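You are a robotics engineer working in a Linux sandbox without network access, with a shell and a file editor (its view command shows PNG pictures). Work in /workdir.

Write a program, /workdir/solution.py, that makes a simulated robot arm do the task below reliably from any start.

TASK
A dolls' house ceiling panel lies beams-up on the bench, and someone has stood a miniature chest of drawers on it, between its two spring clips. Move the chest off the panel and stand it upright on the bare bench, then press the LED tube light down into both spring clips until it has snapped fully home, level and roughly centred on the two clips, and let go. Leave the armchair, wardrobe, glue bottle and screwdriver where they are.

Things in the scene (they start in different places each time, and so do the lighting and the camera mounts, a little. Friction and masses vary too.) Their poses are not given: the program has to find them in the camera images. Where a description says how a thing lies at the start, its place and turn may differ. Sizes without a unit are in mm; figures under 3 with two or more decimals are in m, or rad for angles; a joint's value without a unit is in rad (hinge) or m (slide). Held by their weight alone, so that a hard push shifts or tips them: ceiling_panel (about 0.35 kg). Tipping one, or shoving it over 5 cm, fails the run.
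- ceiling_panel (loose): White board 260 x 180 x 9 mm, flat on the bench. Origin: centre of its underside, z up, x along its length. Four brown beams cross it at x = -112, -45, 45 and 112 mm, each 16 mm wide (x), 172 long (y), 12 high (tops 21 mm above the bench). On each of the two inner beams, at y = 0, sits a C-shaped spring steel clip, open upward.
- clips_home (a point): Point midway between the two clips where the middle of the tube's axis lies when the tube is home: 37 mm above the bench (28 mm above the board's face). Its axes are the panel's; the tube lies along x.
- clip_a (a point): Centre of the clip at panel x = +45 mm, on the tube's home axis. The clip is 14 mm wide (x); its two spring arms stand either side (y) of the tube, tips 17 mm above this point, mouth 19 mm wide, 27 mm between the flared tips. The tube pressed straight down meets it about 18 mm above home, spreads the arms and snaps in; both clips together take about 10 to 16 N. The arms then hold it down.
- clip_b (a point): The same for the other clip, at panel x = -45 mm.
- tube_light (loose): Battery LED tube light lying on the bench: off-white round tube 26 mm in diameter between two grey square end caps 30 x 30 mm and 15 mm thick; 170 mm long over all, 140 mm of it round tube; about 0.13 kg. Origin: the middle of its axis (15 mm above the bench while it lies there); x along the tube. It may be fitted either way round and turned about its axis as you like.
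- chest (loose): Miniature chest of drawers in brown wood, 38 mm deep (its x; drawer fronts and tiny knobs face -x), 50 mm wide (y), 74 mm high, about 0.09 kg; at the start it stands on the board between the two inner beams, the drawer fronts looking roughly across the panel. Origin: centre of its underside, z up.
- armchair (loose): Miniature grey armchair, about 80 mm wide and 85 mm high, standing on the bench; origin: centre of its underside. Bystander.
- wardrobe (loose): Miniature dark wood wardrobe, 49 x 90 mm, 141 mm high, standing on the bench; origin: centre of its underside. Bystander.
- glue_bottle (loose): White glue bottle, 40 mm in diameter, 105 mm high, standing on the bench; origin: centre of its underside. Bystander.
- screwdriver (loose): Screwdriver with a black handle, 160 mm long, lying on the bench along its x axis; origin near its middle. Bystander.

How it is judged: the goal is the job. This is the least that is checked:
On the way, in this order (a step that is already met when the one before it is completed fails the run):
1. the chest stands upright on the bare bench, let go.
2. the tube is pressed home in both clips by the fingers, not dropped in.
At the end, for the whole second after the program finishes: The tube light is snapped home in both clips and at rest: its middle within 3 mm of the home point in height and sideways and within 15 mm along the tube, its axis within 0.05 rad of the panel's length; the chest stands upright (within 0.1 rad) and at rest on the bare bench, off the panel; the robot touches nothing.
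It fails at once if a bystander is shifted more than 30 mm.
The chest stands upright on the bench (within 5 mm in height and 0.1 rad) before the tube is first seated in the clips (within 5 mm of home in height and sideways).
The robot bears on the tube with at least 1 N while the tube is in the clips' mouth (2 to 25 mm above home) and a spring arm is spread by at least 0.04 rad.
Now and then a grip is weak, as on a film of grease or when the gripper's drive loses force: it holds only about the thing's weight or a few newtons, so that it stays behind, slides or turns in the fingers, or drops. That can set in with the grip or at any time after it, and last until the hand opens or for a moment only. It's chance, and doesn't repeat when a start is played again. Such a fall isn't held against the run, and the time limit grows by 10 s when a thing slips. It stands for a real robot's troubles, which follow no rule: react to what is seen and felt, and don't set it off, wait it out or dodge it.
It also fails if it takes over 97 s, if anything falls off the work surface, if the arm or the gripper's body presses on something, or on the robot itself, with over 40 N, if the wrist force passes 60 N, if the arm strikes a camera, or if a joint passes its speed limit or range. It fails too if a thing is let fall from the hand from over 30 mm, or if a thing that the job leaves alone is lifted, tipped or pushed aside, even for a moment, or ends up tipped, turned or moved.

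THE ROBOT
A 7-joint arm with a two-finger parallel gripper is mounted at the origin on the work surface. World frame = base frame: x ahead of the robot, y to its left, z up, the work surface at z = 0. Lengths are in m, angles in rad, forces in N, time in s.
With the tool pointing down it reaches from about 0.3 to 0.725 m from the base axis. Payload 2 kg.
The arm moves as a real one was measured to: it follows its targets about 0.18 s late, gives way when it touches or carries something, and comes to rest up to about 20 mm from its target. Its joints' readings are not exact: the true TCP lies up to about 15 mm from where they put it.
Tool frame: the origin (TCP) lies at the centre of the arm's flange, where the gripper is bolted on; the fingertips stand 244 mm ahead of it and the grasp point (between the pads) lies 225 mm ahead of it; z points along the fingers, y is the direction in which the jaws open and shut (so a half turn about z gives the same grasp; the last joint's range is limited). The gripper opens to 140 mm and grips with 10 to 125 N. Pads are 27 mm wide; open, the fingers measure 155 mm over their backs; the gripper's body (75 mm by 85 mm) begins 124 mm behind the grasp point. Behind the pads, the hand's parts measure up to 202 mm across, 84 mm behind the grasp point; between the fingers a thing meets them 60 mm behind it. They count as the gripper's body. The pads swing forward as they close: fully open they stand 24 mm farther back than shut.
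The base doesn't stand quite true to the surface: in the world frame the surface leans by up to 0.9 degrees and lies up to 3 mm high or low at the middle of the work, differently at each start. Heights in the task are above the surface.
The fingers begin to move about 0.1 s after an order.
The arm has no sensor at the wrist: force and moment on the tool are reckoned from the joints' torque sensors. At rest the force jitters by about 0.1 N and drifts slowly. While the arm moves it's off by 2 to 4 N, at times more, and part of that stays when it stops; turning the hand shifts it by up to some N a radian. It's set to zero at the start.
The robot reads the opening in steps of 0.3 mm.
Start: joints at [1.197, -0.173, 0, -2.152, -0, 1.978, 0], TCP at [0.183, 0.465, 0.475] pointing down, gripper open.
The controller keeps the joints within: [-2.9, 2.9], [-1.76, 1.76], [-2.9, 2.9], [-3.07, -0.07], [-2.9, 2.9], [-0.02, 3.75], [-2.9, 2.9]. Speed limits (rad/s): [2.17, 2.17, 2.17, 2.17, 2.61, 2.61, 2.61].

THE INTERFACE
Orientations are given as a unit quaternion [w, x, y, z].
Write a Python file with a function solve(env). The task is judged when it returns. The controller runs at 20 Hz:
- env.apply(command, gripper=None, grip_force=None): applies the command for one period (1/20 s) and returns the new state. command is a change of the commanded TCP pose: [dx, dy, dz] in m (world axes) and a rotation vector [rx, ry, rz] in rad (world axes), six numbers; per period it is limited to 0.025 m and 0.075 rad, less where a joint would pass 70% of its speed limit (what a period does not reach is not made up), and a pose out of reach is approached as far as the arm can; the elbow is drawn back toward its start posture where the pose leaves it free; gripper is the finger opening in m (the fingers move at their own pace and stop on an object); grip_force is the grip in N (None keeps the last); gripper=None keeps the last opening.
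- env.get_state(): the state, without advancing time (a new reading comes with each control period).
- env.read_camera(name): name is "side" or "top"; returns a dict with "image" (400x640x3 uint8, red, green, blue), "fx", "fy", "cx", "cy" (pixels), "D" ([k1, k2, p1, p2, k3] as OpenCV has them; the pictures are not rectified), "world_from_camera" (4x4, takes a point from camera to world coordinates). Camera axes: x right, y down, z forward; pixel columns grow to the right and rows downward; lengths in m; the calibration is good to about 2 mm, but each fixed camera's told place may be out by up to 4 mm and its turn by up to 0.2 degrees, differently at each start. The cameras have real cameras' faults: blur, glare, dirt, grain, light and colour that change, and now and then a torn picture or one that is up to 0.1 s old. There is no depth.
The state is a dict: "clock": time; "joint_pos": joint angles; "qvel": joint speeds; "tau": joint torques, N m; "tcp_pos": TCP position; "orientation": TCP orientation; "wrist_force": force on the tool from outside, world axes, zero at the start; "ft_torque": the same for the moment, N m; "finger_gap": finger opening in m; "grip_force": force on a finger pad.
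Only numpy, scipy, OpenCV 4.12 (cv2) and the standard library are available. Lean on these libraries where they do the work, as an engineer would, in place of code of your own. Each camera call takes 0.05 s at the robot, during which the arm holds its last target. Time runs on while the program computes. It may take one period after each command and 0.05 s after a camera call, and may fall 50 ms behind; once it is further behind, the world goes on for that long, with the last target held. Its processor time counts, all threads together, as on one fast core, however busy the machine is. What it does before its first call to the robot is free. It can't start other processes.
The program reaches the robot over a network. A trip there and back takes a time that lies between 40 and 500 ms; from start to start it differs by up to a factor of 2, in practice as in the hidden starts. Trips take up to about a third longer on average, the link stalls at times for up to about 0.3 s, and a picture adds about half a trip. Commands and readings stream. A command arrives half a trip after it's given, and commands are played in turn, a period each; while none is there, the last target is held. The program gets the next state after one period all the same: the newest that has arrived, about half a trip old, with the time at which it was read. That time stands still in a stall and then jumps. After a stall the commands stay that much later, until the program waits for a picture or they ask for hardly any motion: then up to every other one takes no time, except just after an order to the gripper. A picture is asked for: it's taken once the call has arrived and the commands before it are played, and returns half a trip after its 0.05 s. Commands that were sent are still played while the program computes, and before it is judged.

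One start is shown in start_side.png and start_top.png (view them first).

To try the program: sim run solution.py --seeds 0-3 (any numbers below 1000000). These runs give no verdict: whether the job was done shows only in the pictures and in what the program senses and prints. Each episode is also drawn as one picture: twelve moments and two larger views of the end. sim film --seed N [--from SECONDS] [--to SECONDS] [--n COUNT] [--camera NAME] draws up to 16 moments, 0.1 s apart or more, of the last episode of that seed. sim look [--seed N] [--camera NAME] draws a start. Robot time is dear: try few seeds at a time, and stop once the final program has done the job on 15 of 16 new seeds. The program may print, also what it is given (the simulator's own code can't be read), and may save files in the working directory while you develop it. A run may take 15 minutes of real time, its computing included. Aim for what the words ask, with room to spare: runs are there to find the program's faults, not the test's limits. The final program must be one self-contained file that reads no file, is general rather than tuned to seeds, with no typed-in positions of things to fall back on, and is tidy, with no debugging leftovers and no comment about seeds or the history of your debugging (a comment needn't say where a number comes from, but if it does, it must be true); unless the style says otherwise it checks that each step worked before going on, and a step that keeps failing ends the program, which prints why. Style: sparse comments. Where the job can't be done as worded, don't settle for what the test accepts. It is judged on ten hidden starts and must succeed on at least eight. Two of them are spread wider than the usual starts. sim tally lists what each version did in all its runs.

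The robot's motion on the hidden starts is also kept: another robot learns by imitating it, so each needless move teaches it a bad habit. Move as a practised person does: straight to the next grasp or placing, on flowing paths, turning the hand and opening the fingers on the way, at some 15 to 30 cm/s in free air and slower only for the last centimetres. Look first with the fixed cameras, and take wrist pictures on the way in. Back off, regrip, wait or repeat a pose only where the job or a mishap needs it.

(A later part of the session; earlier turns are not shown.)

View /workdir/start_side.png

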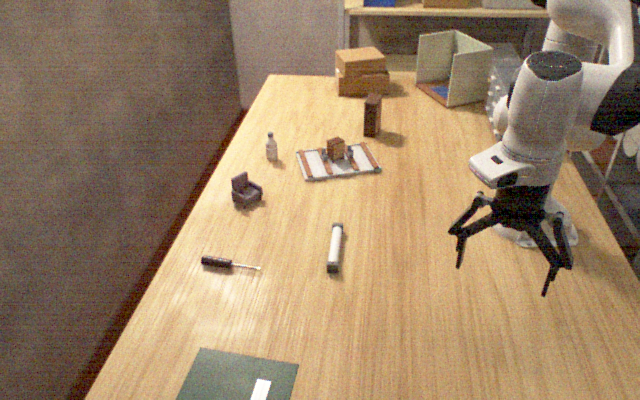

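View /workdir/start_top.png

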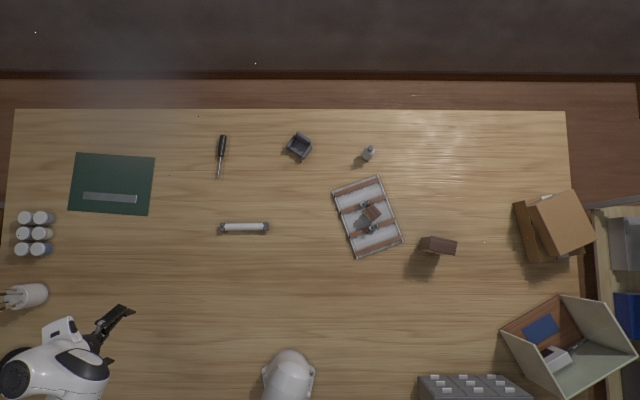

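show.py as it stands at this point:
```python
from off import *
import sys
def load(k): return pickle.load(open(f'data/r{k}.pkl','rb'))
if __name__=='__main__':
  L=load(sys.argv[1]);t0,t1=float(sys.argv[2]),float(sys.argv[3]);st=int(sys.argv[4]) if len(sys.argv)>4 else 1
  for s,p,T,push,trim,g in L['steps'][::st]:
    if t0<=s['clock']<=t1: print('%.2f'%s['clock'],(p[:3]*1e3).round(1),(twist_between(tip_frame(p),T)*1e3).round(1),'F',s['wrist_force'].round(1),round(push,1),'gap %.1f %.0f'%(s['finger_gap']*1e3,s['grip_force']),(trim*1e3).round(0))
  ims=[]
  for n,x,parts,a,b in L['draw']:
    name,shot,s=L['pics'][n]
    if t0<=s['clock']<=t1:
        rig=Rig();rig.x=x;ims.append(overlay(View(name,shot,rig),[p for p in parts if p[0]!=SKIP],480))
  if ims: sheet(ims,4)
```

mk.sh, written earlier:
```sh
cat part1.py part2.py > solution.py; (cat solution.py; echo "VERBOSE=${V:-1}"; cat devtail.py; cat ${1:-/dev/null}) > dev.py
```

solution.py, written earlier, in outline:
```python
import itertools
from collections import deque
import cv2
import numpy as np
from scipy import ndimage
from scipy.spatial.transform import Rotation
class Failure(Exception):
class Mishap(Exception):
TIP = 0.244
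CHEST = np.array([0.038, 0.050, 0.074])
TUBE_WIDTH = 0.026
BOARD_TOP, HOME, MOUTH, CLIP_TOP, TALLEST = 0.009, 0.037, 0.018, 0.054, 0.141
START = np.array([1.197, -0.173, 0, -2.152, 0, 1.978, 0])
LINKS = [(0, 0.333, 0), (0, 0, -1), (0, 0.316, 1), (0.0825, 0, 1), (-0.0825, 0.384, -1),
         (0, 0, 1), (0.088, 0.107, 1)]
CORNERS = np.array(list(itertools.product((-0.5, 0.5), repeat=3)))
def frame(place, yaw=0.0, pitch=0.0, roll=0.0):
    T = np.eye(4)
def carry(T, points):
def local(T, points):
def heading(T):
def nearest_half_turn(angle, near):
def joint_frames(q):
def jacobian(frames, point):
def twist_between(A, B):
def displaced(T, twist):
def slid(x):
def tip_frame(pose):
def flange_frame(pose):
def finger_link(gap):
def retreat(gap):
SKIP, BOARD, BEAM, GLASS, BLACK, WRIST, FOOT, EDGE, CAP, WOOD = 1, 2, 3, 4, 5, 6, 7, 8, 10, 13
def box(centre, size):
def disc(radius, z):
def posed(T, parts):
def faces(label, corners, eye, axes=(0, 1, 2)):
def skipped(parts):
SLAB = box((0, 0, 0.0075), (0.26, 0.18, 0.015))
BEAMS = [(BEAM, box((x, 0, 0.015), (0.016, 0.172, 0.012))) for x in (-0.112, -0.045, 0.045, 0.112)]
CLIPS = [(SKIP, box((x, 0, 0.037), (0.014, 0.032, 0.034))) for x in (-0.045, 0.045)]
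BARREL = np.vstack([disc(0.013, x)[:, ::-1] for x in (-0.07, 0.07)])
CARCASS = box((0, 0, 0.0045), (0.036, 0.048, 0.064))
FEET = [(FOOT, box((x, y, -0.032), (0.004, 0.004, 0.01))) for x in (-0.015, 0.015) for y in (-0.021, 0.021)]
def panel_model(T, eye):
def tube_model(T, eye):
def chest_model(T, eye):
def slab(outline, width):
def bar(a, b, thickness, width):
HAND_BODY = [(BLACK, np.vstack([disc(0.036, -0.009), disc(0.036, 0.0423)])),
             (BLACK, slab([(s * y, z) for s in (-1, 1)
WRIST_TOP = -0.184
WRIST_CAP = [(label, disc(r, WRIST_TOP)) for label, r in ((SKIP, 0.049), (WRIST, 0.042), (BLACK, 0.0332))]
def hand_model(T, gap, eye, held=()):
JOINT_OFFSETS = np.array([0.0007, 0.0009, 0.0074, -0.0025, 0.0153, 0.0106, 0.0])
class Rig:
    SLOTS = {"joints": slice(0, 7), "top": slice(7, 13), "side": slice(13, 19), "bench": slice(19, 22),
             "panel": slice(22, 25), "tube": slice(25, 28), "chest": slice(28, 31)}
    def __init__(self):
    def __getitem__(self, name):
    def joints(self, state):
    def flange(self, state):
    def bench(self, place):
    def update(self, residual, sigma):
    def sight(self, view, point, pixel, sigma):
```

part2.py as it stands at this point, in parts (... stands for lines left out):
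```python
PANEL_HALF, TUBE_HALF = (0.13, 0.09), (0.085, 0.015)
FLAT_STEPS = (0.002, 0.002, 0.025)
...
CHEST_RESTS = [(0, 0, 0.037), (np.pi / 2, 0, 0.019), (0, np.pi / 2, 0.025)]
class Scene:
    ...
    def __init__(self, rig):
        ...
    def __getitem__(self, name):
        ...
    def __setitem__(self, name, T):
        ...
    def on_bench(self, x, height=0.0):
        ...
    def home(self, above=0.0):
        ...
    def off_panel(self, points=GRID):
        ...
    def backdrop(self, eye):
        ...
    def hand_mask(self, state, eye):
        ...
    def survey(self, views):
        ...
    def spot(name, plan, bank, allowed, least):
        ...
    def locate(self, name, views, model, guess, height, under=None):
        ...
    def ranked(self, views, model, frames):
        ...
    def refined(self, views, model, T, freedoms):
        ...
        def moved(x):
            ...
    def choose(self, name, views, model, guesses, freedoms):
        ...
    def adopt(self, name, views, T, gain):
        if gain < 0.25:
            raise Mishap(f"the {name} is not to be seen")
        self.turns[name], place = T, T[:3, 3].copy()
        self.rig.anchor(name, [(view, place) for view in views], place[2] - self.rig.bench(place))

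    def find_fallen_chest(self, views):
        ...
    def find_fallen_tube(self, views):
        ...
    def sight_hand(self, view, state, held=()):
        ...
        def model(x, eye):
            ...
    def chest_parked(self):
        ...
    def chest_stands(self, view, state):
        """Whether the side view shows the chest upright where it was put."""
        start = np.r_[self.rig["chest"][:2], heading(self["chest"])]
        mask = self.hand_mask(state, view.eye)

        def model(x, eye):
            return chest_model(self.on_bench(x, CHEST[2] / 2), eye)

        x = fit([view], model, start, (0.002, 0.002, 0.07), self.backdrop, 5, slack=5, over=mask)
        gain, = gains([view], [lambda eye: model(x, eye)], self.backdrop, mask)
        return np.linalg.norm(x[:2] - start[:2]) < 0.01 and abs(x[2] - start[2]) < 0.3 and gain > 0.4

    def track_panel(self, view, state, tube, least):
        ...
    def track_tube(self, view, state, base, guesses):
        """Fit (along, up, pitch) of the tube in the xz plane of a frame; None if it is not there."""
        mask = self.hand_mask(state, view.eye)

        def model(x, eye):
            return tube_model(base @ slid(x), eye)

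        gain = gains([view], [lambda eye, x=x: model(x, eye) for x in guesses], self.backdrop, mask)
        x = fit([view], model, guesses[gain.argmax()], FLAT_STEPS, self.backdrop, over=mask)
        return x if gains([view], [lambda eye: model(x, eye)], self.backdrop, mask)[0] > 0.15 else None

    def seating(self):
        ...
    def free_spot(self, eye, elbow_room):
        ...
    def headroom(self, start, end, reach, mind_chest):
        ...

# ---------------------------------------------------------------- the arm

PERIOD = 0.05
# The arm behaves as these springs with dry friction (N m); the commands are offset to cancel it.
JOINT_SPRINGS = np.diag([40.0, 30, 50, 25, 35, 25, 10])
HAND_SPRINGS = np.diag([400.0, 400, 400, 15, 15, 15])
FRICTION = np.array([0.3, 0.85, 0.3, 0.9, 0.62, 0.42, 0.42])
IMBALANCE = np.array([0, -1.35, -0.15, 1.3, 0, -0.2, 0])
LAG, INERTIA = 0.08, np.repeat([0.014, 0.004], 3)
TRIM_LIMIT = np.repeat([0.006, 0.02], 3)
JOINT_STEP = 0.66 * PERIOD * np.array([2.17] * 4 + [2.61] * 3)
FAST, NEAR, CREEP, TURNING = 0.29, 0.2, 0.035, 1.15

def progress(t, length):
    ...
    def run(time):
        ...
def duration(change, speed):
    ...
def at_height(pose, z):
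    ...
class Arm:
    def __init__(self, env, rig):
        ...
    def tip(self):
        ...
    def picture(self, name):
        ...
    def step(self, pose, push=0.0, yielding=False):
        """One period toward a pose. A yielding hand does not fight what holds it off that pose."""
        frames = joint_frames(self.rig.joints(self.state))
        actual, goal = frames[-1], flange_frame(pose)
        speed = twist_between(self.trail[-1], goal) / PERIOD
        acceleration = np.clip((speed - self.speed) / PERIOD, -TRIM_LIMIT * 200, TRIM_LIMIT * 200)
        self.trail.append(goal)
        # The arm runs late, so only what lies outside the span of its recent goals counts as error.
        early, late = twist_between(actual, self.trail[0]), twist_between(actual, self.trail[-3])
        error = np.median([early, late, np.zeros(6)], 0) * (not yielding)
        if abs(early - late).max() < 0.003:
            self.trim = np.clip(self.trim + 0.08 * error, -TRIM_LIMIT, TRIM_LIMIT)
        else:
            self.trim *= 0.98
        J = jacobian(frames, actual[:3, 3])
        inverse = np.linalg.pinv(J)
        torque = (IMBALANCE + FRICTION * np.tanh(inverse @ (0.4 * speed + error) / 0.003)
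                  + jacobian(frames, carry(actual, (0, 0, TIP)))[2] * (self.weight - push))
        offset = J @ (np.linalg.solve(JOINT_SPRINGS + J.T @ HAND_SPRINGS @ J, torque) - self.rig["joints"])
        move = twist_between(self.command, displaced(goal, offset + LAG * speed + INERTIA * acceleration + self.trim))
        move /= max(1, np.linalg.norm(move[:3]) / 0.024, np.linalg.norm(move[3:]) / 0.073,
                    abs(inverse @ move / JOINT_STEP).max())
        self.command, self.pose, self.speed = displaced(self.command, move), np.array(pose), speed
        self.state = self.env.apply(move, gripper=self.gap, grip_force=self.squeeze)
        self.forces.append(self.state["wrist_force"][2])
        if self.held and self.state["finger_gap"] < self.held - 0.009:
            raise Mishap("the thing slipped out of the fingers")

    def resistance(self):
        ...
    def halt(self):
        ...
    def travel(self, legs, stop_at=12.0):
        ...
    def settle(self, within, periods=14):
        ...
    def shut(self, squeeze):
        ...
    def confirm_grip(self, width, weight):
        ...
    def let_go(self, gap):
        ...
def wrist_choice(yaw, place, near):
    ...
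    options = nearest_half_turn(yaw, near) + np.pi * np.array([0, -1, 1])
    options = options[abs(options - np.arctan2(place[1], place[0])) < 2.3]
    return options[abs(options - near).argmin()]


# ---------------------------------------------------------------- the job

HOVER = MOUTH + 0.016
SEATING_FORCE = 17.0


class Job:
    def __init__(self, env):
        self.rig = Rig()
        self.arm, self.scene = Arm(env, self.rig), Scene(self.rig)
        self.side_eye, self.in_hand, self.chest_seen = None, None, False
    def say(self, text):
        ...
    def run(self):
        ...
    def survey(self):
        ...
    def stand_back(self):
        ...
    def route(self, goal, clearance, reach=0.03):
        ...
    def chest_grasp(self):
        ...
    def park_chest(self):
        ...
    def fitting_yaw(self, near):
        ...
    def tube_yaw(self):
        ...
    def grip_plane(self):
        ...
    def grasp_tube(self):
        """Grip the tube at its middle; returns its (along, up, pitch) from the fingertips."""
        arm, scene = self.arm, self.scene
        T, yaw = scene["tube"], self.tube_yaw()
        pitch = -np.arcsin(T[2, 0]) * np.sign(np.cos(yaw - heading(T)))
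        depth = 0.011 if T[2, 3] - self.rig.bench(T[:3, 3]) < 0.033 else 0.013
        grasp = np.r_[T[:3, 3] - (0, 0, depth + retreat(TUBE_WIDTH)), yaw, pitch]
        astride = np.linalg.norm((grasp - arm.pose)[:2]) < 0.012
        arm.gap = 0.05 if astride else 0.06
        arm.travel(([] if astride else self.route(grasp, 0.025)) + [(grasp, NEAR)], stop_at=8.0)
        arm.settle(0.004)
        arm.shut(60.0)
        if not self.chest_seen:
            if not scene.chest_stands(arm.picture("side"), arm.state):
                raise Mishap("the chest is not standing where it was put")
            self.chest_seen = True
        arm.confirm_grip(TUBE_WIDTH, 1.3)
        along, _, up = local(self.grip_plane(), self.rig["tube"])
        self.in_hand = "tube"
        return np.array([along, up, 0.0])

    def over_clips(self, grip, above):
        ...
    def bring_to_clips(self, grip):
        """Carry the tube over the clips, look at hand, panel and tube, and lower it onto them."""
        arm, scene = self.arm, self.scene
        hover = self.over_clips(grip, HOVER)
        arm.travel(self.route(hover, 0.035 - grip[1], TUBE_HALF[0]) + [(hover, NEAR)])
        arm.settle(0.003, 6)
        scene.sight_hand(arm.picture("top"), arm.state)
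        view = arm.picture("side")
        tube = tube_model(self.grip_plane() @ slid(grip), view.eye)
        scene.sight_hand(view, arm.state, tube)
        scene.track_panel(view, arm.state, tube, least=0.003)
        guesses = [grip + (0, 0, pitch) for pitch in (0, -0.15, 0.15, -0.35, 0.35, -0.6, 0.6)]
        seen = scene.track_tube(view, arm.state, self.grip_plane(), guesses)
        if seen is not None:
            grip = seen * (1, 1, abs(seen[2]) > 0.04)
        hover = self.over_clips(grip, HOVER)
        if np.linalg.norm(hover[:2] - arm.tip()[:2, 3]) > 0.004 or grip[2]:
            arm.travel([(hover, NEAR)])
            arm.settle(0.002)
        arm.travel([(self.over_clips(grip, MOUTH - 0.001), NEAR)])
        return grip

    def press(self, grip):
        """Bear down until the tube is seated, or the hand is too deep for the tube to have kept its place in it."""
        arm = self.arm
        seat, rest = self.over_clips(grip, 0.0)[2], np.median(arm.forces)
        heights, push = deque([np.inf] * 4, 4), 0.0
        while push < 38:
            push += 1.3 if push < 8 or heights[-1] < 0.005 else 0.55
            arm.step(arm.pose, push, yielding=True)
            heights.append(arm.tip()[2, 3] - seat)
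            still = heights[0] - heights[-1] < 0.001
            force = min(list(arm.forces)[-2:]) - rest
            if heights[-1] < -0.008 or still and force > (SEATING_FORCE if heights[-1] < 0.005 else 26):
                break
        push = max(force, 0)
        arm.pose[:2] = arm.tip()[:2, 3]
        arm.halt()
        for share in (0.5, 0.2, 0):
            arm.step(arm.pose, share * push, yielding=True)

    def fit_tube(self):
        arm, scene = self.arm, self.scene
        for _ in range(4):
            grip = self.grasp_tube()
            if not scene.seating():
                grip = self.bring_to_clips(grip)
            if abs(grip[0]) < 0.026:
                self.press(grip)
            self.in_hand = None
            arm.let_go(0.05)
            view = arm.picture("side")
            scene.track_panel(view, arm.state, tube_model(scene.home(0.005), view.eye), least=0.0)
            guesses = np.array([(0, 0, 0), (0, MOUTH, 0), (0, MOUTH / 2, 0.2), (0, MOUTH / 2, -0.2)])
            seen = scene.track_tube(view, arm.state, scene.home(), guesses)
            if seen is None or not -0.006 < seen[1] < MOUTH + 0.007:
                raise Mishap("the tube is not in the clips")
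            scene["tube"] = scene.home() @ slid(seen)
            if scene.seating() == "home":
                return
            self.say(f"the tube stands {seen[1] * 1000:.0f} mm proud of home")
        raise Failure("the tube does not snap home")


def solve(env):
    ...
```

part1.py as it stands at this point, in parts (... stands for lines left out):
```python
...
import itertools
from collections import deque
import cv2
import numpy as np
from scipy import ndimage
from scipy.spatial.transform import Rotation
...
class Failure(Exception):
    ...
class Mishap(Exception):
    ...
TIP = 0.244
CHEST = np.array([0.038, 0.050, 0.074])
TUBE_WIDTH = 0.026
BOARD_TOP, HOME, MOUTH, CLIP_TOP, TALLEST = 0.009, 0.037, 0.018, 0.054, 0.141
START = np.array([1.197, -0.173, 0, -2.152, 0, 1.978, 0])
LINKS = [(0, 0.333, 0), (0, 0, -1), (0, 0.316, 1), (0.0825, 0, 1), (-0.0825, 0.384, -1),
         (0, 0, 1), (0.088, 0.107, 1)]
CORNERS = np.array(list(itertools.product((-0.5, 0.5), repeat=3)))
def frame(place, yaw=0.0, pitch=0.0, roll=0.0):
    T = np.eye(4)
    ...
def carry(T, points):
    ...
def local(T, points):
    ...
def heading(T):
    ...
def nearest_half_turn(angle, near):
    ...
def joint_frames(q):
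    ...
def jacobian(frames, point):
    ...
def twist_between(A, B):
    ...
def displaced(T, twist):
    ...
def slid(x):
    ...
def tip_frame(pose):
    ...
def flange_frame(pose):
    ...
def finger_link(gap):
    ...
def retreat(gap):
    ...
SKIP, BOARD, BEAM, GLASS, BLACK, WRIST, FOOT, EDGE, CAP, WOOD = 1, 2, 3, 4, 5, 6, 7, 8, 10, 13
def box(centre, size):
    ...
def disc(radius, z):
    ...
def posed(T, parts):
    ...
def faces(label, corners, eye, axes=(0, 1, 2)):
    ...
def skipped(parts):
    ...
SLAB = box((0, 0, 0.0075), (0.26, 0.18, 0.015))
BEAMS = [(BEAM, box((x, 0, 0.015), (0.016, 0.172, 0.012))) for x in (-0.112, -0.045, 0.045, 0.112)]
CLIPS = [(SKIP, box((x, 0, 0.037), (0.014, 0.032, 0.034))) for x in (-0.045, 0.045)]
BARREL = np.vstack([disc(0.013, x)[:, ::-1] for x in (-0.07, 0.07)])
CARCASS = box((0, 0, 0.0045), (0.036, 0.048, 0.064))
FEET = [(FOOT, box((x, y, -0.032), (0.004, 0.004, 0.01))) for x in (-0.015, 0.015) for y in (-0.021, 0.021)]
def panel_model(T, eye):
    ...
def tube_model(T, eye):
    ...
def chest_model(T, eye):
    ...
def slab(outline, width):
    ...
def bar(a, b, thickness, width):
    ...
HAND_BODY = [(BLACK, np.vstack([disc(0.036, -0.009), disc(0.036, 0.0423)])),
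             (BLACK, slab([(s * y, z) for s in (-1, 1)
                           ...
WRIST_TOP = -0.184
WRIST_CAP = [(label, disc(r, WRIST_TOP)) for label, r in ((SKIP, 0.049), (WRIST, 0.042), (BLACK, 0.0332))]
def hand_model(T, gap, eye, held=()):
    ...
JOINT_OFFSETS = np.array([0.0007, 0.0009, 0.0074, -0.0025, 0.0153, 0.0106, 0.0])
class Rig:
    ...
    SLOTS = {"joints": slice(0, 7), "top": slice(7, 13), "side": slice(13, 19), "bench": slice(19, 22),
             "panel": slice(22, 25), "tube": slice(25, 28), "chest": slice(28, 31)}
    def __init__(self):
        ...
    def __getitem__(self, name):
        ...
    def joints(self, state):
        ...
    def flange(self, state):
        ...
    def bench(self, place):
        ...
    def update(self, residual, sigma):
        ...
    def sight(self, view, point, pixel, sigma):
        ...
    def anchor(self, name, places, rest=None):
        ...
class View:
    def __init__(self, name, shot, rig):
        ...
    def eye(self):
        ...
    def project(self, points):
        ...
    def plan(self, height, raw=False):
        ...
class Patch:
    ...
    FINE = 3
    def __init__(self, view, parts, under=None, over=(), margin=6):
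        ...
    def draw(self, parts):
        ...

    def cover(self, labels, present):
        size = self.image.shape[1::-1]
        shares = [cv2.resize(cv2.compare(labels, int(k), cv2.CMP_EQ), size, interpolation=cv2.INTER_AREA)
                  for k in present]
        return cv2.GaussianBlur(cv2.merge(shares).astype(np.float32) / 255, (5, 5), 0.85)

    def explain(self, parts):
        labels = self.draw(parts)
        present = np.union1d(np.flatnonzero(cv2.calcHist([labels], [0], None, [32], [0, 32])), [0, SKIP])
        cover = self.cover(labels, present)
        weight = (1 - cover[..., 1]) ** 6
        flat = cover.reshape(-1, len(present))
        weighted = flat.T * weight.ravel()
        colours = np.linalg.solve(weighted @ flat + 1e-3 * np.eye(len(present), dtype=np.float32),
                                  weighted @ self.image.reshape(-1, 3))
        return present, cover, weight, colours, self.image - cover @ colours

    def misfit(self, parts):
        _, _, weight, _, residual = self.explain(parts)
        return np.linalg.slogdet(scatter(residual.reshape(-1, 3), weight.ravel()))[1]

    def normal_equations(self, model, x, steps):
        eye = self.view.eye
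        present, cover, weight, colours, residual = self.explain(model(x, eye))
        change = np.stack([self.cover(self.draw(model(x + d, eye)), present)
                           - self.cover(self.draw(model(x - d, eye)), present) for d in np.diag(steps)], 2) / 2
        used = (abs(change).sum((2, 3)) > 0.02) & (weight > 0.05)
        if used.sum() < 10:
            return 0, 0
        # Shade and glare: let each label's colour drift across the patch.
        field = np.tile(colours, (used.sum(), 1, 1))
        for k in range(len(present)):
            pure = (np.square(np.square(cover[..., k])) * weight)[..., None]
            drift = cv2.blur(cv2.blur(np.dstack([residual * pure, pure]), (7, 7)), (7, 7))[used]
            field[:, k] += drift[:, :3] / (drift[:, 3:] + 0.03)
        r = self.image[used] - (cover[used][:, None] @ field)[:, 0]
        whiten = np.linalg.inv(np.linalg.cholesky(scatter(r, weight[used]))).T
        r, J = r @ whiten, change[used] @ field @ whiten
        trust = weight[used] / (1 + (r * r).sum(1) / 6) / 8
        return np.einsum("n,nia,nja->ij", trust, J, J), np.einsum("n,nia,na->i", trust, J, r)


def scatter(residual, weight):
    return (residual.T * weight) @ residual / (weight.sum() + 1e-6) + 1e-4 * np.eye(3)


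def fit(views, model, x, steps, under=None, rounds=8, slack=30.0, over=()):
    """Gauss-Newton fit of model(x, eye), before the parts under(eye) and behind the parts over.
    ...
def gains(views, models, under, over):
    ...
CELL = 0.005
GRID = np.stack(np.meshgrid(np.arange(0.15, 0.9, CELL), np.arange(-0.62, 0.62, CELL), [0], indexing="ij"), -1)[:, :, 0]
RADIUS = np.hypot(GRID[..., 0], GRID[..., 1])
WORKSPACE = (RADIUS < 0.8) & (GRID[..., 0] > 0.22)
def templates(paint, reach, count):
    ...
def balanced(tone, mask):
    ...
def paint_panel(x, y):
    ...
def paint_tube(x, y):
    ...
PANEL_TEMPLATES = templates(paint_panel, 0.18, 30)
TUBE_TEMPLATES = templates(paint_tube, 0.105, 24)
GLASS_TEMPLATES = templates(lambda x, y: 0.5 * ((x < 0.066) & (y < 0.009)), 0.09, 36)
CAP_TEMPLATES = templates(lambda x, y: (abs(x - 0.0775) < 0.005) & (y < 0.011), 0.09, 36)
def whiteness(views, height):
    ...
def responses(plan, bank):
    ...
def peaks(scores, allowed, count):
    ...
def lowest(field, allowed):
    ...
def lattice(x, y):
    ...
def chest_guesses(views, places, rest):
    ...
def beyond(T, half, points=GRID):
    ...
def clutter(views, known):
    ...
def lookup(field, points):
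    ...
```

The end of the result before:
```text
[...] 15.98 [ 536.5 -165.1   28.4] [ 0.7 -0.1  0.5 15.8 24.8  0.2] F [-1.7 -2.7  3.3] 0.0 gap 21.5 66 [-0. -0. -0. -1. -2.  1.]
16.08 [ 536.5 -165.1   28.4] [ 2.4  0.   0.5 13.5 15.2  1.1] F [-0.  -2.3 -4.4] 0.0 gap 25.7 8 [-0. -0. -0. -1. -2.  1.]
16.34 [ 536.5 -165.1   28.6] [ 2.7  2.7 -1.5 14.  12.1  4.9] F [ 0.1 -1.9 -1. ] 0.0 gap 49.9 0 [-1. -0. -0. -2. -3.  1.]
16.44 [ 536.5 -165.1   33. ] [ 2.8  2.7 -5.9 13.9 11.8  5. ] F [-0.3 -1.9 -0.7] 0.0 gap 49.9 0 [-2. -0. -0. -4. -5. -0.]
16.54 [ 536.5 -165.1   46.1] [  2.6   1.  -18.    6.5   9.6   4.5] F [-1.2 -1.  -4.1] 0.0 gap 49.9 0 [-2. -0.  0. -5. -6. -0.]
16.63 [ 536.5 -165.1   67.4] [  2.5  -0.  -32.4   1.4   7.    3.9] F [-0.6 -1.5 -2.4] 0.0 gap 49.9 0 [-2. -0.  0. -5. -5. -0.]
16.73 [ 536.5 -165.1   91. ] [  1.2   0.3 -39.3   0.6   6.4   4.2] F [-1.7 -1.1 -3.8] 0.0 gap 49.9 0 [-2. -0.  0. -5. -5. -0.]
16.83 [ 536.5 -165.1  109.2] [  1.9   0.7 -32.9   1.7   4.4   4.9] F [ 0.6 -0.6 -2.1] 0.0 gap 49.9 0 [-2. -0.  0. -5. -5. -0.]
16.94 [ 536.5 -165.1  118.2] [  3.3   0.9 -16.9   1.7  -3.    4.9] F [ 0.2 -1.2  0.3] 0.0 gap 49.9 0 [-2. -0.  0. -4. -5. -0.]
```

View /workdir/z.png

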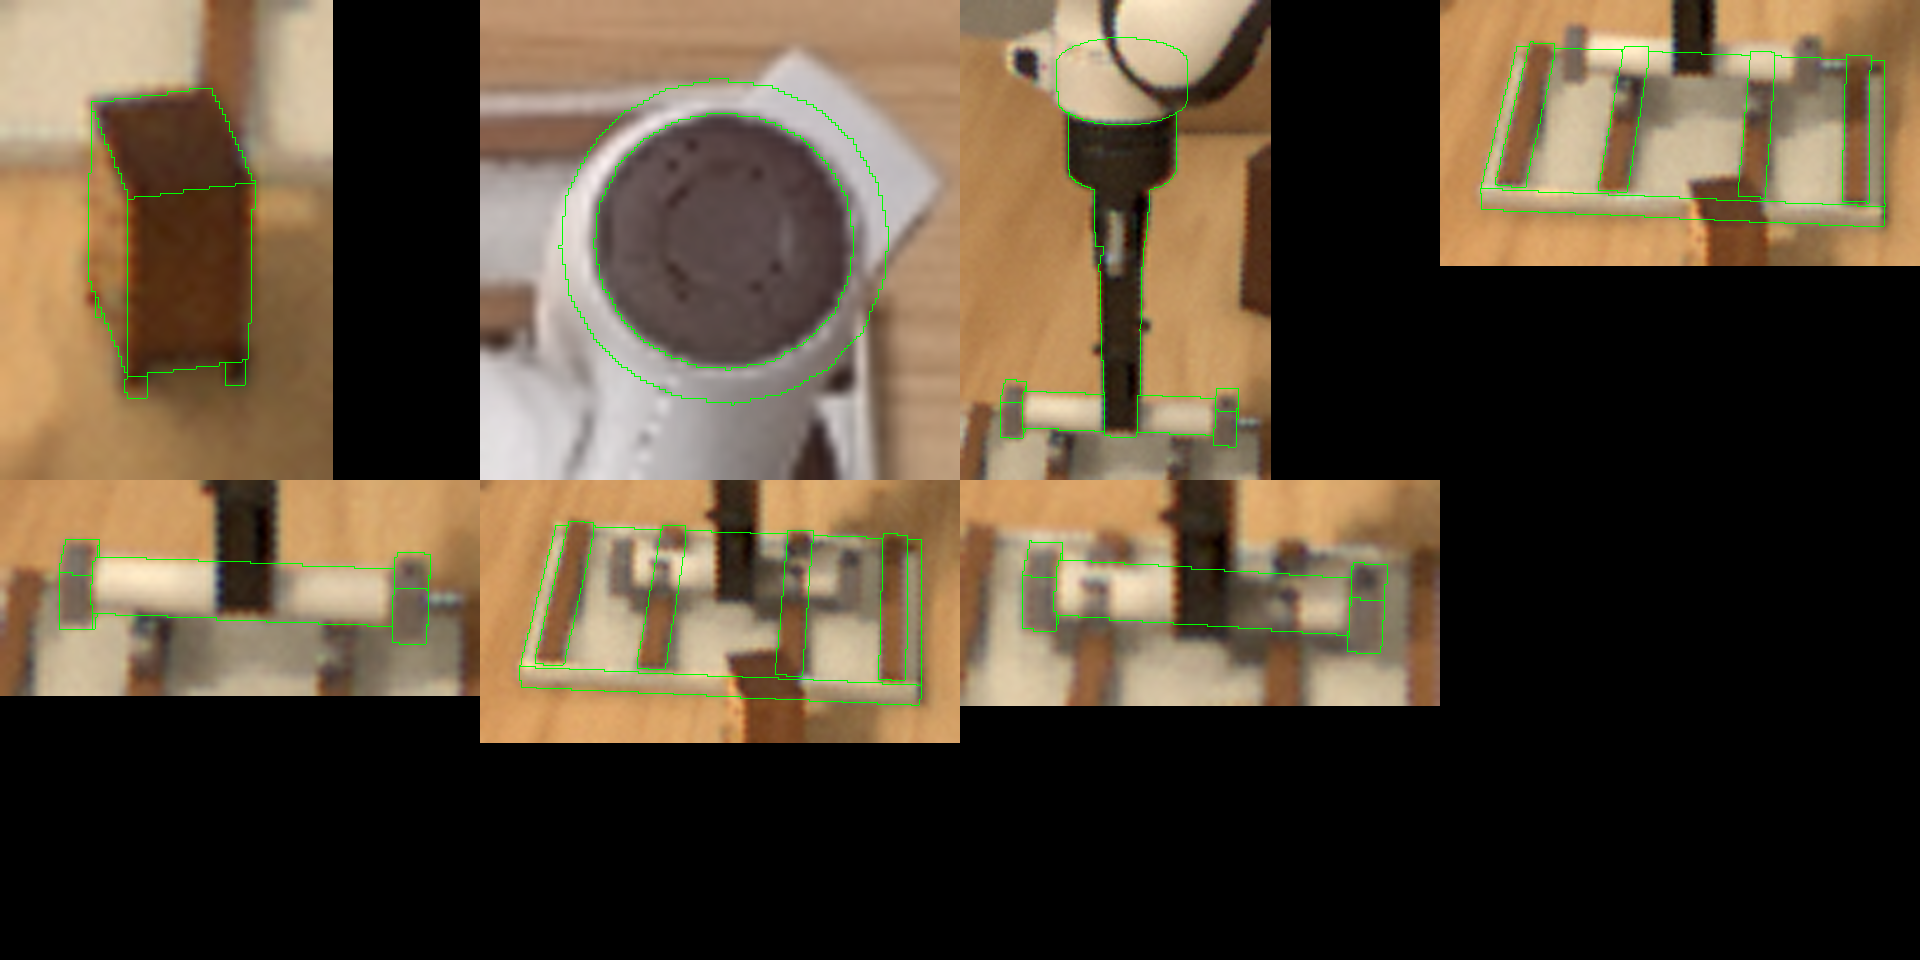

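```bash
cd /workdir; python3 - <<'E'
s=open('part2.py').read()
def rep(a,b):
    global s
    assert a in s,a
    s=s.replace(a,b)
rep("[0.3, 0.85, 0.3, 0.9, 0.62, 0.42, 0.42]","[0.3, 0.85, 0.3, 0.9, 0.68, 0.52, 0.44]")
rep("least=0.003","least=0.005")
rep("depth = 0.011 if T[2, 3] - self.rig.bench(T[:3, 3]) < 0.033 else 0.013","depth = 0.012")
rep("T[:3, 3] - (0, 0, depth + retreat","T[:3, 3] - (0, 0, GRIP_DEPTH + retreat");rep("        depth = 0.012\n","")
rep("HOVER = MOUTH + 0.016\n","HOVER = MOUTH + 0.016\nGRIP_DEPTH = 0.012\n")
rep('''        torque = (IMBALANCE + FRICTION * np.tanh(inverse @ (0.4 * speed + error) / 0.003)
''','''        urge = 0.4 * speed + error - (0, 0, 0.002 * push, 0, 0, 0)
        torque = (IMBALANCE + FRICTION * np.tanh(inverse @ urge / 0.003)
''')
rep('''        arm.travel([(self.over_clips(grip, MOUTH - 0.001), NEAR)])
        return grip''','''        return grip''')
rep("Carry the tube over the clips, look at hand, panel and tube, and lower it onto them.","Carry the tube over the clips, look at hand, panel and tube, and line it up.")
a=s.index("    def press(");b=s.index("    def fit_tube")
s=s[:a]+'''    def press(self, grip):
        """Bear down until the tube is seated, or the hand is too deep for the tube to have kept its place in it."""
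        arm = self.arm
        start, seat, rest = arm.pose.copy(), self.over_clips(grip, 0.0), np.median(arm.forces)
        length = 0.3 + 24 * max(start[2] - seat[2], 0)
        heights, push = deque([np.inf] * 4, 4), 0.0
        for t in np.arange(PERIOD, 4.0, PERIOD):
            if t > 0.7 * length:
                push += 1.3 if heights[-1] < 0.005 else 0.5
            arm.step(start + (seat - start) * progress(t, length), push, yielding=t > 0.4 * length)
            heights.append(arm.tip()[2, 3] - seat[2])
            force = min(list(arm.forces)[-2:]) - rest
            still = heights[0] - heights[-1] < 0.001
            if heights[-1] < -0.008 or push > 26 or still and force > (SEATING_FORCE if heights[-1] < 0.005 else 25):
                break
        arm.pose[:2] = arm.tip()[:2, 3]
        arm.halt()
        for share in (0.5, 0.2, 0):
            arm.step(arm.pose, share * max(force, 0), yielding=True)

'''+s[b:]
rep('''                self.press(grip)
''','''                self.press(grip)
            else:
                arm.travel([(self.over_clips(grip, MOUTH - 0.008), CREEP)], stop_at=3.0)
''')
open('part2.py','w').write(s)
E
sh mk.sh; cat > gtest.py <<'E'
from show import *
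import solution as S
def mis(mode):
  def misfit(self,parts):
    present,cover,weight,_,r=self.explain(parts)
    if mode==1: r=r-cv2.blur(r*weight[...,None],(7,7))/(cv2.blur(weight,(7,7))[...,None]+.05)
    if mode==2:
        d=0
        for k in range(len(present)):
            pure=(cover[...,k]**4*weight)[...,None];b=cv2.blur(cv2.blur(np.dstack([r*pure,pure]),(7,7)),(7,7));d=d+cover[...,k:k+1]*b[...,:3]/(b[...,3:]+.03)
        r=r-d
    return np.linalg.slogdet(scatter(r.reshape(-1,3),weight.ravel()))[1]
  return misfit
for key in(40962,42137,41393,42585):
    L=load(key);rig=Rig();rig.x=L['scene'][0];sc=Scene(rig);sc.turns=L['scene'][1]
    name,shot,st=L['pics'][-1 if key in(40962,42137) else -2];v=View(name,shot,rig);v0=View('side',L['pics'][1][1],rig)
    for mode in range(3):
        S.Patch.misfit=mis(mode);m=sc.hand_mask(st,v.eye);T=sc['tube']
        f=lambda v,Ts:np.array([gains([v],[lambda e:tube_model(U,e)],sc.backdrop,m)[0] for U in Ts]).round(2)
        print(key,mode,f(v,[T,T@slid((0,.018,0)),T@slid((0,.009,.2)),T@slid((0,.009,-.2)),T@frame((0,.035,0))]),f(v0,[T]))
E
python3 gtest.py
```

```text
40962 0 [ 0.21 -0.47  0.   -0.51 -0.22] [0.15]
40962 1 [ 0.1  -0.48 -0.28 -0.39 -0.34] [-0.34]
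40962 2 [ 0.36 -0.64 -0.03 -0.32 -0.34] [-0.26]
42137 0 [0.41 0.05 0.03 0.   0.01] [-0.22]
42137 1 [ 0.26 -0.43 -0.1  -0.19 -0.36] [-0.66]
42137 2 [ 0.19 -0.34 -0.2  -0.26 -0.33] [-0.59]
41393 0 [ 0.75  0.1   0.25  0.02 -0.45] [-0.13]
41393 1 [ 0.34 -0.19  0.06 -0.04 -0.28] [-0.73]
41393 2 [ 0.39 -0.2   0.11  0.05 -0.2 ] [-0.77]
42585 0 [ 0.58 -0.41 -0.24 -0.4   0.01] [-0.06]
42585 1 [ 0.3  -0.46 -0.16 -0.31 -0.26] [-0.54]
42585 2 [ 0.55 -0.53 -0.06 -0.24 -0.24] [-0.41]
```

```bash
cd /workdir; python3 - <<'E'
s=open('part1.py').read()
a=s.index("    def explain(");b=s.index("def scatter(")
s=s[:a]+'''    def explain(self, parts):
        """Labels present, pixel weights, each label's colour at each pixel, and what is left of the picture."""
        labels = self.draw(parts)
        present = np.union1d(np.flatnonzero(cv2.calcHist([labels], [0], None, [32], [0, 32])), [0, SKIP])
        cover = self.cover(labels, present)
        weight = (1 - cover[..., SKIP]) ** 6
        flat = cover.reshape(-1, len(present))
        weighted = flat.T * weight.ravel()
        colours = np.linalg.solve(weighted @ flat + 1e-3 * np.eye(len(present), dtype=np.float32),
                                  weighted @ self.image.reshape(-1, 3))
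        # Shade and glare: let each label's colour drift across the patch.
        residual = np.dstack([self.image - cover @ colours, np.ones_like(weight)])
        pure = np.square(np.square(cover)) * weight[..., None]
        drift = np.stack([cv2.blur(cv2.blur(residual * pure[..., k, None], (7, 7)), (7, 7))
                          for k in range(len(present))], 2)
        field = colours + drift[..., :3] / (drift[..., 3:] + 0.03)
        return present, weight, field, self.image - (cover[:, :, None] @ field)[:, :, 0]

    def misfit(self, parts):
        _, weight, _, residual = self.explain(parts)
        return np.linalg.slogdet(scatter(residual.reshape(-1, 3), weight.ravel()))[1]

    def normal_equations(self, model, x, steps):
        eye = self.view.eye
        present, weight, field, residual = self.explain(model(x, eye))
        change = np.stack([self.cover(self.draw(model(x + d, eye)), present)
                           - self.cover(self.draw(model(x - d, eye)), present) for d in np.diag(steps)], 2) / 2
        used = (abs(change).sum((2, 3)) > 0.02) & (weight > 0.05)
        if used.sum() < 10:
            return 0, 0
        whiten = np.linalg.inv(np.linalg.cholesky(scatter(residual[used], weight[used]))).T
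        r, J = residual[used] @ whiten, change[used] @ field[used] @ whiten
        trust = weight[used] / (1 + (r * r).sum(1) / 6) / 8
        return np.einsum("n,nia,nja->ij", trust, J, J), np.einsum("n,nia,na->i", trust, J, r)


'''+s[b:]
open('part1.py','w').write(s)
s=open('part2.py').read()
s=s.replace("mask)[0] > 0.15","mask)[0] > -0.05").replace("gain > 0.4","gain > 0.2").replace("if gain < 0.25","if gain < 0")
open('part2.py','w').write(s)
E
cat > drop.py <<'E'

_step2=Arm.step
_D={'n':0,'done':False,'t':0}
def _s2(self,pose,push=0.,yielding=False):
    j=_J[0]
    if not _D['done'] and j.in_hand==WHAT:
        _D['t']+=1
        if COND(j,_D['t']): _D['n']=7;_D['done']=True;print('HARNESS drop',self.tip()[:3,3])
    g=self.gap
    if _D['n']>0: _D['n']-=1;self.gap=self.held+.012
    try:_step2(self,pose,push,yielding)
    finally:self.gap=g
Arm.step=_s2
E
(cat drop.py; echo "WHAT='chest';COND=lambda j,t:t>=12+int(j.rig['panel'][0]*1e3)%14") > h.py; sh mk.sh h.py; OMP_NUM_THREADS=1 python3 off.py | cut -d']' -f3- | awk 'NR%3==1'; sim run dev.py --seeds 5-7 | grep -v "settle\|let_go\|sight_hand"
```

```text
 [-0.0019  0.0282  0.046 ] -0.97 [10.5, 6.4] [1.33 0.22] 0.78
 [0.0035 0.0058 0.046 ] -1.47 [11.1, 5.2] [1.66 0.49] 0.74
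 [ 0.0054 -0.0071  0.046 ] -0.17 [12.7, 5.0] [1.74 0.49] 0.72
 [-0.0035  0.0196  0.046 ] 1.43 [10.0, 6.0] [1.09 0.28] 0.5
 [0.0018 0.0019 0.046 ] -0.04 [13.2, 6.1] [1.99 0.12] 0.83
 [-0.0005  0.0235  0.046 ] -0.11 [11.4, 5.0] [1.24 0.47] 0.59
 [-0.0025 -0.0027  0.046 ] -0.19 [11.4, 7.1] [1.44 0.61] 0.53
 [-0.0054  0.044   0.046 ] -1.47 [10.4, 6.7] [1.46 0.85] 0.63
 [-0.0058 -0.0092  0.046 ] -0.39 [11.4, 6.8] [1.45 0.14] 0.74
 [0.0069 0.0134 0.046 ] 0.05 [10.9, 6.3] [1.99 0.52] 0.72
 [0.0032 0.0285 0.046 ] 0.07 [8.4, 3.1] [1.07 0.31] 0.75
 [0.0027 0.0355 0.046 ] -1.3 [11.7, 7.4] [1.61 0.34] 0.5
seed 5: ran (19.58 s, 6.4 s of it while the program computed)
  peaks (forces smoothed over 0.04 s; joint_speed as a share of its limit): {'wrist_N': 4.16, 'joint_speed': 0.46}
  printed:
    HARNESS drop [ 0.4143 -0.2484  0.1165]
    7.0 s: the thing slipped out of the fingers
    9.0 s: the chest is not to be seen
    10.4 s: the chest is not to be seen
    12.0 s: the chest is not to be seen
    13.5 s: the chest is not to be seen
    14.9 s: the chest is not to be seen
    16.2 s: the chest is not to be seen
    17.7 s: the chest is not to be seen
    giving up too many mishaps
    log 41735
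    0.47 survey from 0.47 cpu 0.54 [('panel', array([ 0.4137, -0.2626, -0.0017]), 2.98, array([0., 0., 1.])), ('tube', array([0.4934, 0.0938, 0.016 ]), 0.32, array([0., 0., 1.])), ('chest', array([ 0.4104, -0.2859,  0.0443]), 1.3, array([0., 0., 1.]))]
    4.7 travel from 0.47 cpu 0.17 (False, array([-1.8,  5. ,  8.7,  4.3, -1.7, -0.5]))
    5.29 confirm_grip from 5.09 cpu 0.01 (0.036549, 30.768021941184998)
    5.46 free_spot from 5.46 cpu 0.01 [ 0.41 -0.09  0.  ]
    8.56 travel from 7.36 cpu 0.06 (False, array([10.3, -3.4,  7.1, -2.8,  3.3,  5.8]))
seed 6: ran (35.71 s, 2.62 s of it while the program computed)
  peaks (forces smoothed over 0.04 s; joint_speed as a share of its limit): {'wrist_N': 29.47, 'joint_speed': 0.62}
  printed:
    HARNESS drop [0.5241 0.1865 0.1173]
    6.2 s: the thing slipped out of the fingers
    21.2 s: the tube stands 6 mm proud of home
    25.5 s: the tube stands 7 mm proud of home
    30.0 s: the tube stands 7 mm proud of home
    34.3 s: the tube stands 7 mm proud of home
    giving up the tube does not snap home
    log 46025
    0.39 survey from 0.39 cpu 0.57 [('panel', array([0.5276, 0.2616, 0.0005]), 3.05, array([0., 0., 1.])), ('tube', array([ 0.6542, -0.248 ,  0.0131]), 1.65, array([-0.,  0.,  1.])), ('chest', array([0.5341, 0.2702, 0.0465]), 1.09, array([0., 0., 1.]))]
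    3.44 travel from 0.39 cpu 0.11 (False, array([-4.6,  0.5, 19. , -3.1,  2.9, -8.3]))
    4.08 confirm_grip from 3.93 cpu 0.01 (0.036828, 30.301705598831177)
    4.31 free_spot from 4.31 cpu 0.01 [0.495 0.09  0.   ]
    8.21 travel from 6.51 cpu 0.07 (False, array([ 8.3,  2.4,  3. ,  2.6, 17.3,  7.5]))
    8.61 gain [2.29]
    8.61 gain [0.51]
    8.61 gain [0.69]
    8.61 gain [2.3]
    8.61 survey from 8.61 cpu 1.64 [('panel', array([ 0.5293,  0.2628, -0.    ]), 3.05, array([ 0.  , -0.01,  1.  ])), ('tube', array([ 0.6558, -0.2418,  0.0115]), 1.65, array([0.01, 0.  , 1.  ])), ('chest', array([0.5318, 0.0567, 0.0358]), 1.58, array([0., 0., 1.]))]
    12.71 travel from 8.61 cpu 0.11 (False, array([-7.9,  3.7, 16.7,  3.5, 10.1, 27.6]))
    13.96 confirm_grip from 13.46 cpu 0.02 (0.022599, 67.20205031408113)
    13.96 grasp_tube from 8.61 cpu 0.17 [-0.0017  0.009   0.    ]
    17.01 travel from 13.96 cpu 0.15 (False, array([-8.8, -9. , 36.4, -4.4,  4.3, 24.4]))
    17.94 track_panel from 17.94 cpu 0.02 [ 0.0002 -0.0001 -0.0009]
    17.94 gain [0.82]
    17.94 track_tube from 17.94 cpu 0.1 [-0.0053  0.0154  0.0213]
    20.37 press from 17.94 cpu 0.1 None
    21.18 track_panel from 21.18 cpu 0.03 [ 0.0001 -0.001  -0.0017]
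    21.18 gain [0.05]
    21.18 track_tube from 21.18 cpu 0.07 [-0.0024  0.0062  0.0147]
    21.48 travel from 21.18 cpu 0.01 (False, array([ 4.2, -0.5, -5.1, -4.4,  7.3,  0.7]))
    22.02 confirm_grip from 21.68 cpu 0.01 (0.02232, 60.62122777104378)
    22.02 grasp_tube from 21.18 cpu 0.03 [-0.0017  0.0133  0.    ]
    25.02 press from 22.02 cpu 0.13 None
    25.54 track_panel from 25.54 cpu 0.01 [-0.     -0.0001  0.0006]
    25.54 gain [0.14]
    25.54 track_tube from 25.54 cpu 0.08 [-0.0023  0.0069  0.0192]
    25.82 travel from 25.54 cpu 0.01 (False, array([ 2. , -0.4, -2.2, -3.1,  7.1, -0.2]))
    26.22 confirm_grip from 25.87 cpu 0.02 (0.02232, 60.514512956142426)
    26.22 grasp_tube from 25.54 cpu 0.03 [-0.0008  0.0132  0.    ]
    29.27 press from 26.22 cpu 0.14 None
    29.97 track_panel from 29.97 cpu 0.02 [-0.0001 -0.0001  0.0002]
    29.97 gain [0.16]
    29.97 track_tube from 29.97 cpu 0.12 [-0.0023  0.0066  0.0157]
    30.29 travel from 29.97 cpu 0.01 (False, array([ 0.8,  0.4, -1.1, -0.6,  2.7,  0. ]))
    30.68 confirm_grip from 30.34 cpu 0.02 (0.02232, 61.10731579363346)
    30.68 grasp_tube from 29.97 cpu 0.03 [-0.0003  0.0128  0.    ]
    33.63 press from 30.68 cpu 0.14 None
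    34.26 track_panel from 34.26 cpu 0.02 [-0.0001 -0.0002  0.0003]
    34.26 gain [0.13]
    34.26 track_tube from 34.26 cpu 0.09 [-0.0022  0.0074  0.0246]
seed 7: ran (30.07 s, 3.83 s of it while the program computed)
  peaks (forces smoothed over 0.04 s; joint_speed as a share of its limit): {'wrist_N': 17.04, 'joint_speed': 0.69}
  printed:
    HARNESS drop [ 0.5542 -0.247   0.1163]
    6.7 s: the thing slipped out of the fingers
    14.1 s: the fingers closed to 0 mm instead of 38
    21.5 s: the fingers closed to 0 mm instead of 50
    24.7 s: the chest is not to be seen
    25.6 s: the chest is not to be seen
    26.5 s: the chest is not to be seen
    27.4 s: the chest is not to be seen
    28.4 s: the chest is not to be seen
    giving up too many mishaps
    log 39539
    0.28 survey from 0.28 cpu 0.53 [('panel', array([ 0.5506, -0.2613, -0.0013]), 2.94, array([0., 0., 1.])), ('tube', array([0.4064, 0.2597, 0.0159]), 1.74, array([0., 0., 1.])), ('chest', array([ 0.5534, -0.2588,  0.0447]), 1.19, array([0., 0., 1.]))]
    4.48 travel from 0.28 cpu 0.17 (False, array([-2.7,  4.3, 16.4, -1.1, -0.5,  0.9]))
    5.16 confirm_grip from 4.96 cpu 0.01 (0.036828, 30.022448301315308)
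    5.33 free_spot from 5.33 cpu 0.01 [ 0.52  -0.085  0.   ]
    8.78 travel from 7.08 cpu 0.08 (False, array([ 7. , -1. ,  5.9,  1.9,  3.3,  2.1]))
    9.13 gain [2.37]
    9.13 gain [0.1]
    9.13 gain [0.13]
    9.13 gain [2.35]
    9.13 survey from 9.13 cpu 1.14 [('panel', array([ 0.551 , -0.2605, -0.0011]), 2.94, array([ 0., -0.,  1.])), ('tube', array([0.4068, 0.2617, 0.0161]), 1.74, array([0., 0., 1.])), ('chest', array([ 0.5409, -0.1252,  0.0245]), 0.16, array([0., 1., 0.]))]
    12.0 travel from 9.13 cpu 0.08 (False, array([ -6.9,   5.7,  51.3, -15.2, -11. ,  16.8]))
    16.32 travel from 14.37 cpu 0.12 (False, array([31.2, -6.8,  5.6, 65. , 39.1, 15.4]))
    16.98 gain [2.45]
    16.98 gain [0.07]
    16.98 gain [0.09]
    16.98 gain [2.36]
    16.98 survey from 16.98 cpu 1.15 [('panel', array([ 0.5507, -0.2605, -0.0011]), 2.94, array([ 0., -0.,  1.])), ('tube', array([0.4067, 0.2614, 0.0162]), 1.74, array([0., 0., 1.])), ('chest', array([ 0.5251, -0.131 ,  0.0185]), 1.48, array([-1.,  0.,  0.]))]
    19.75 travel from 16.98 cpu 0.08 (True, array([-19.2,  -3.8,   0. ,  28. ,  11. ,   3.3]))
    23.63 travel from 21.73 cpu 0.09 (False, array([-4.5,  2.9, 15.8, 25.7,  9.4, 12.6]))
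seed 5 drawn, picture: /workdir/pics/film_21_5.png
seed 6 drawn, picture: /workdir/pics/film_21_6.png
seed 7 drawn, picture: /workdir/pics/film_21_7.png
3 run
```

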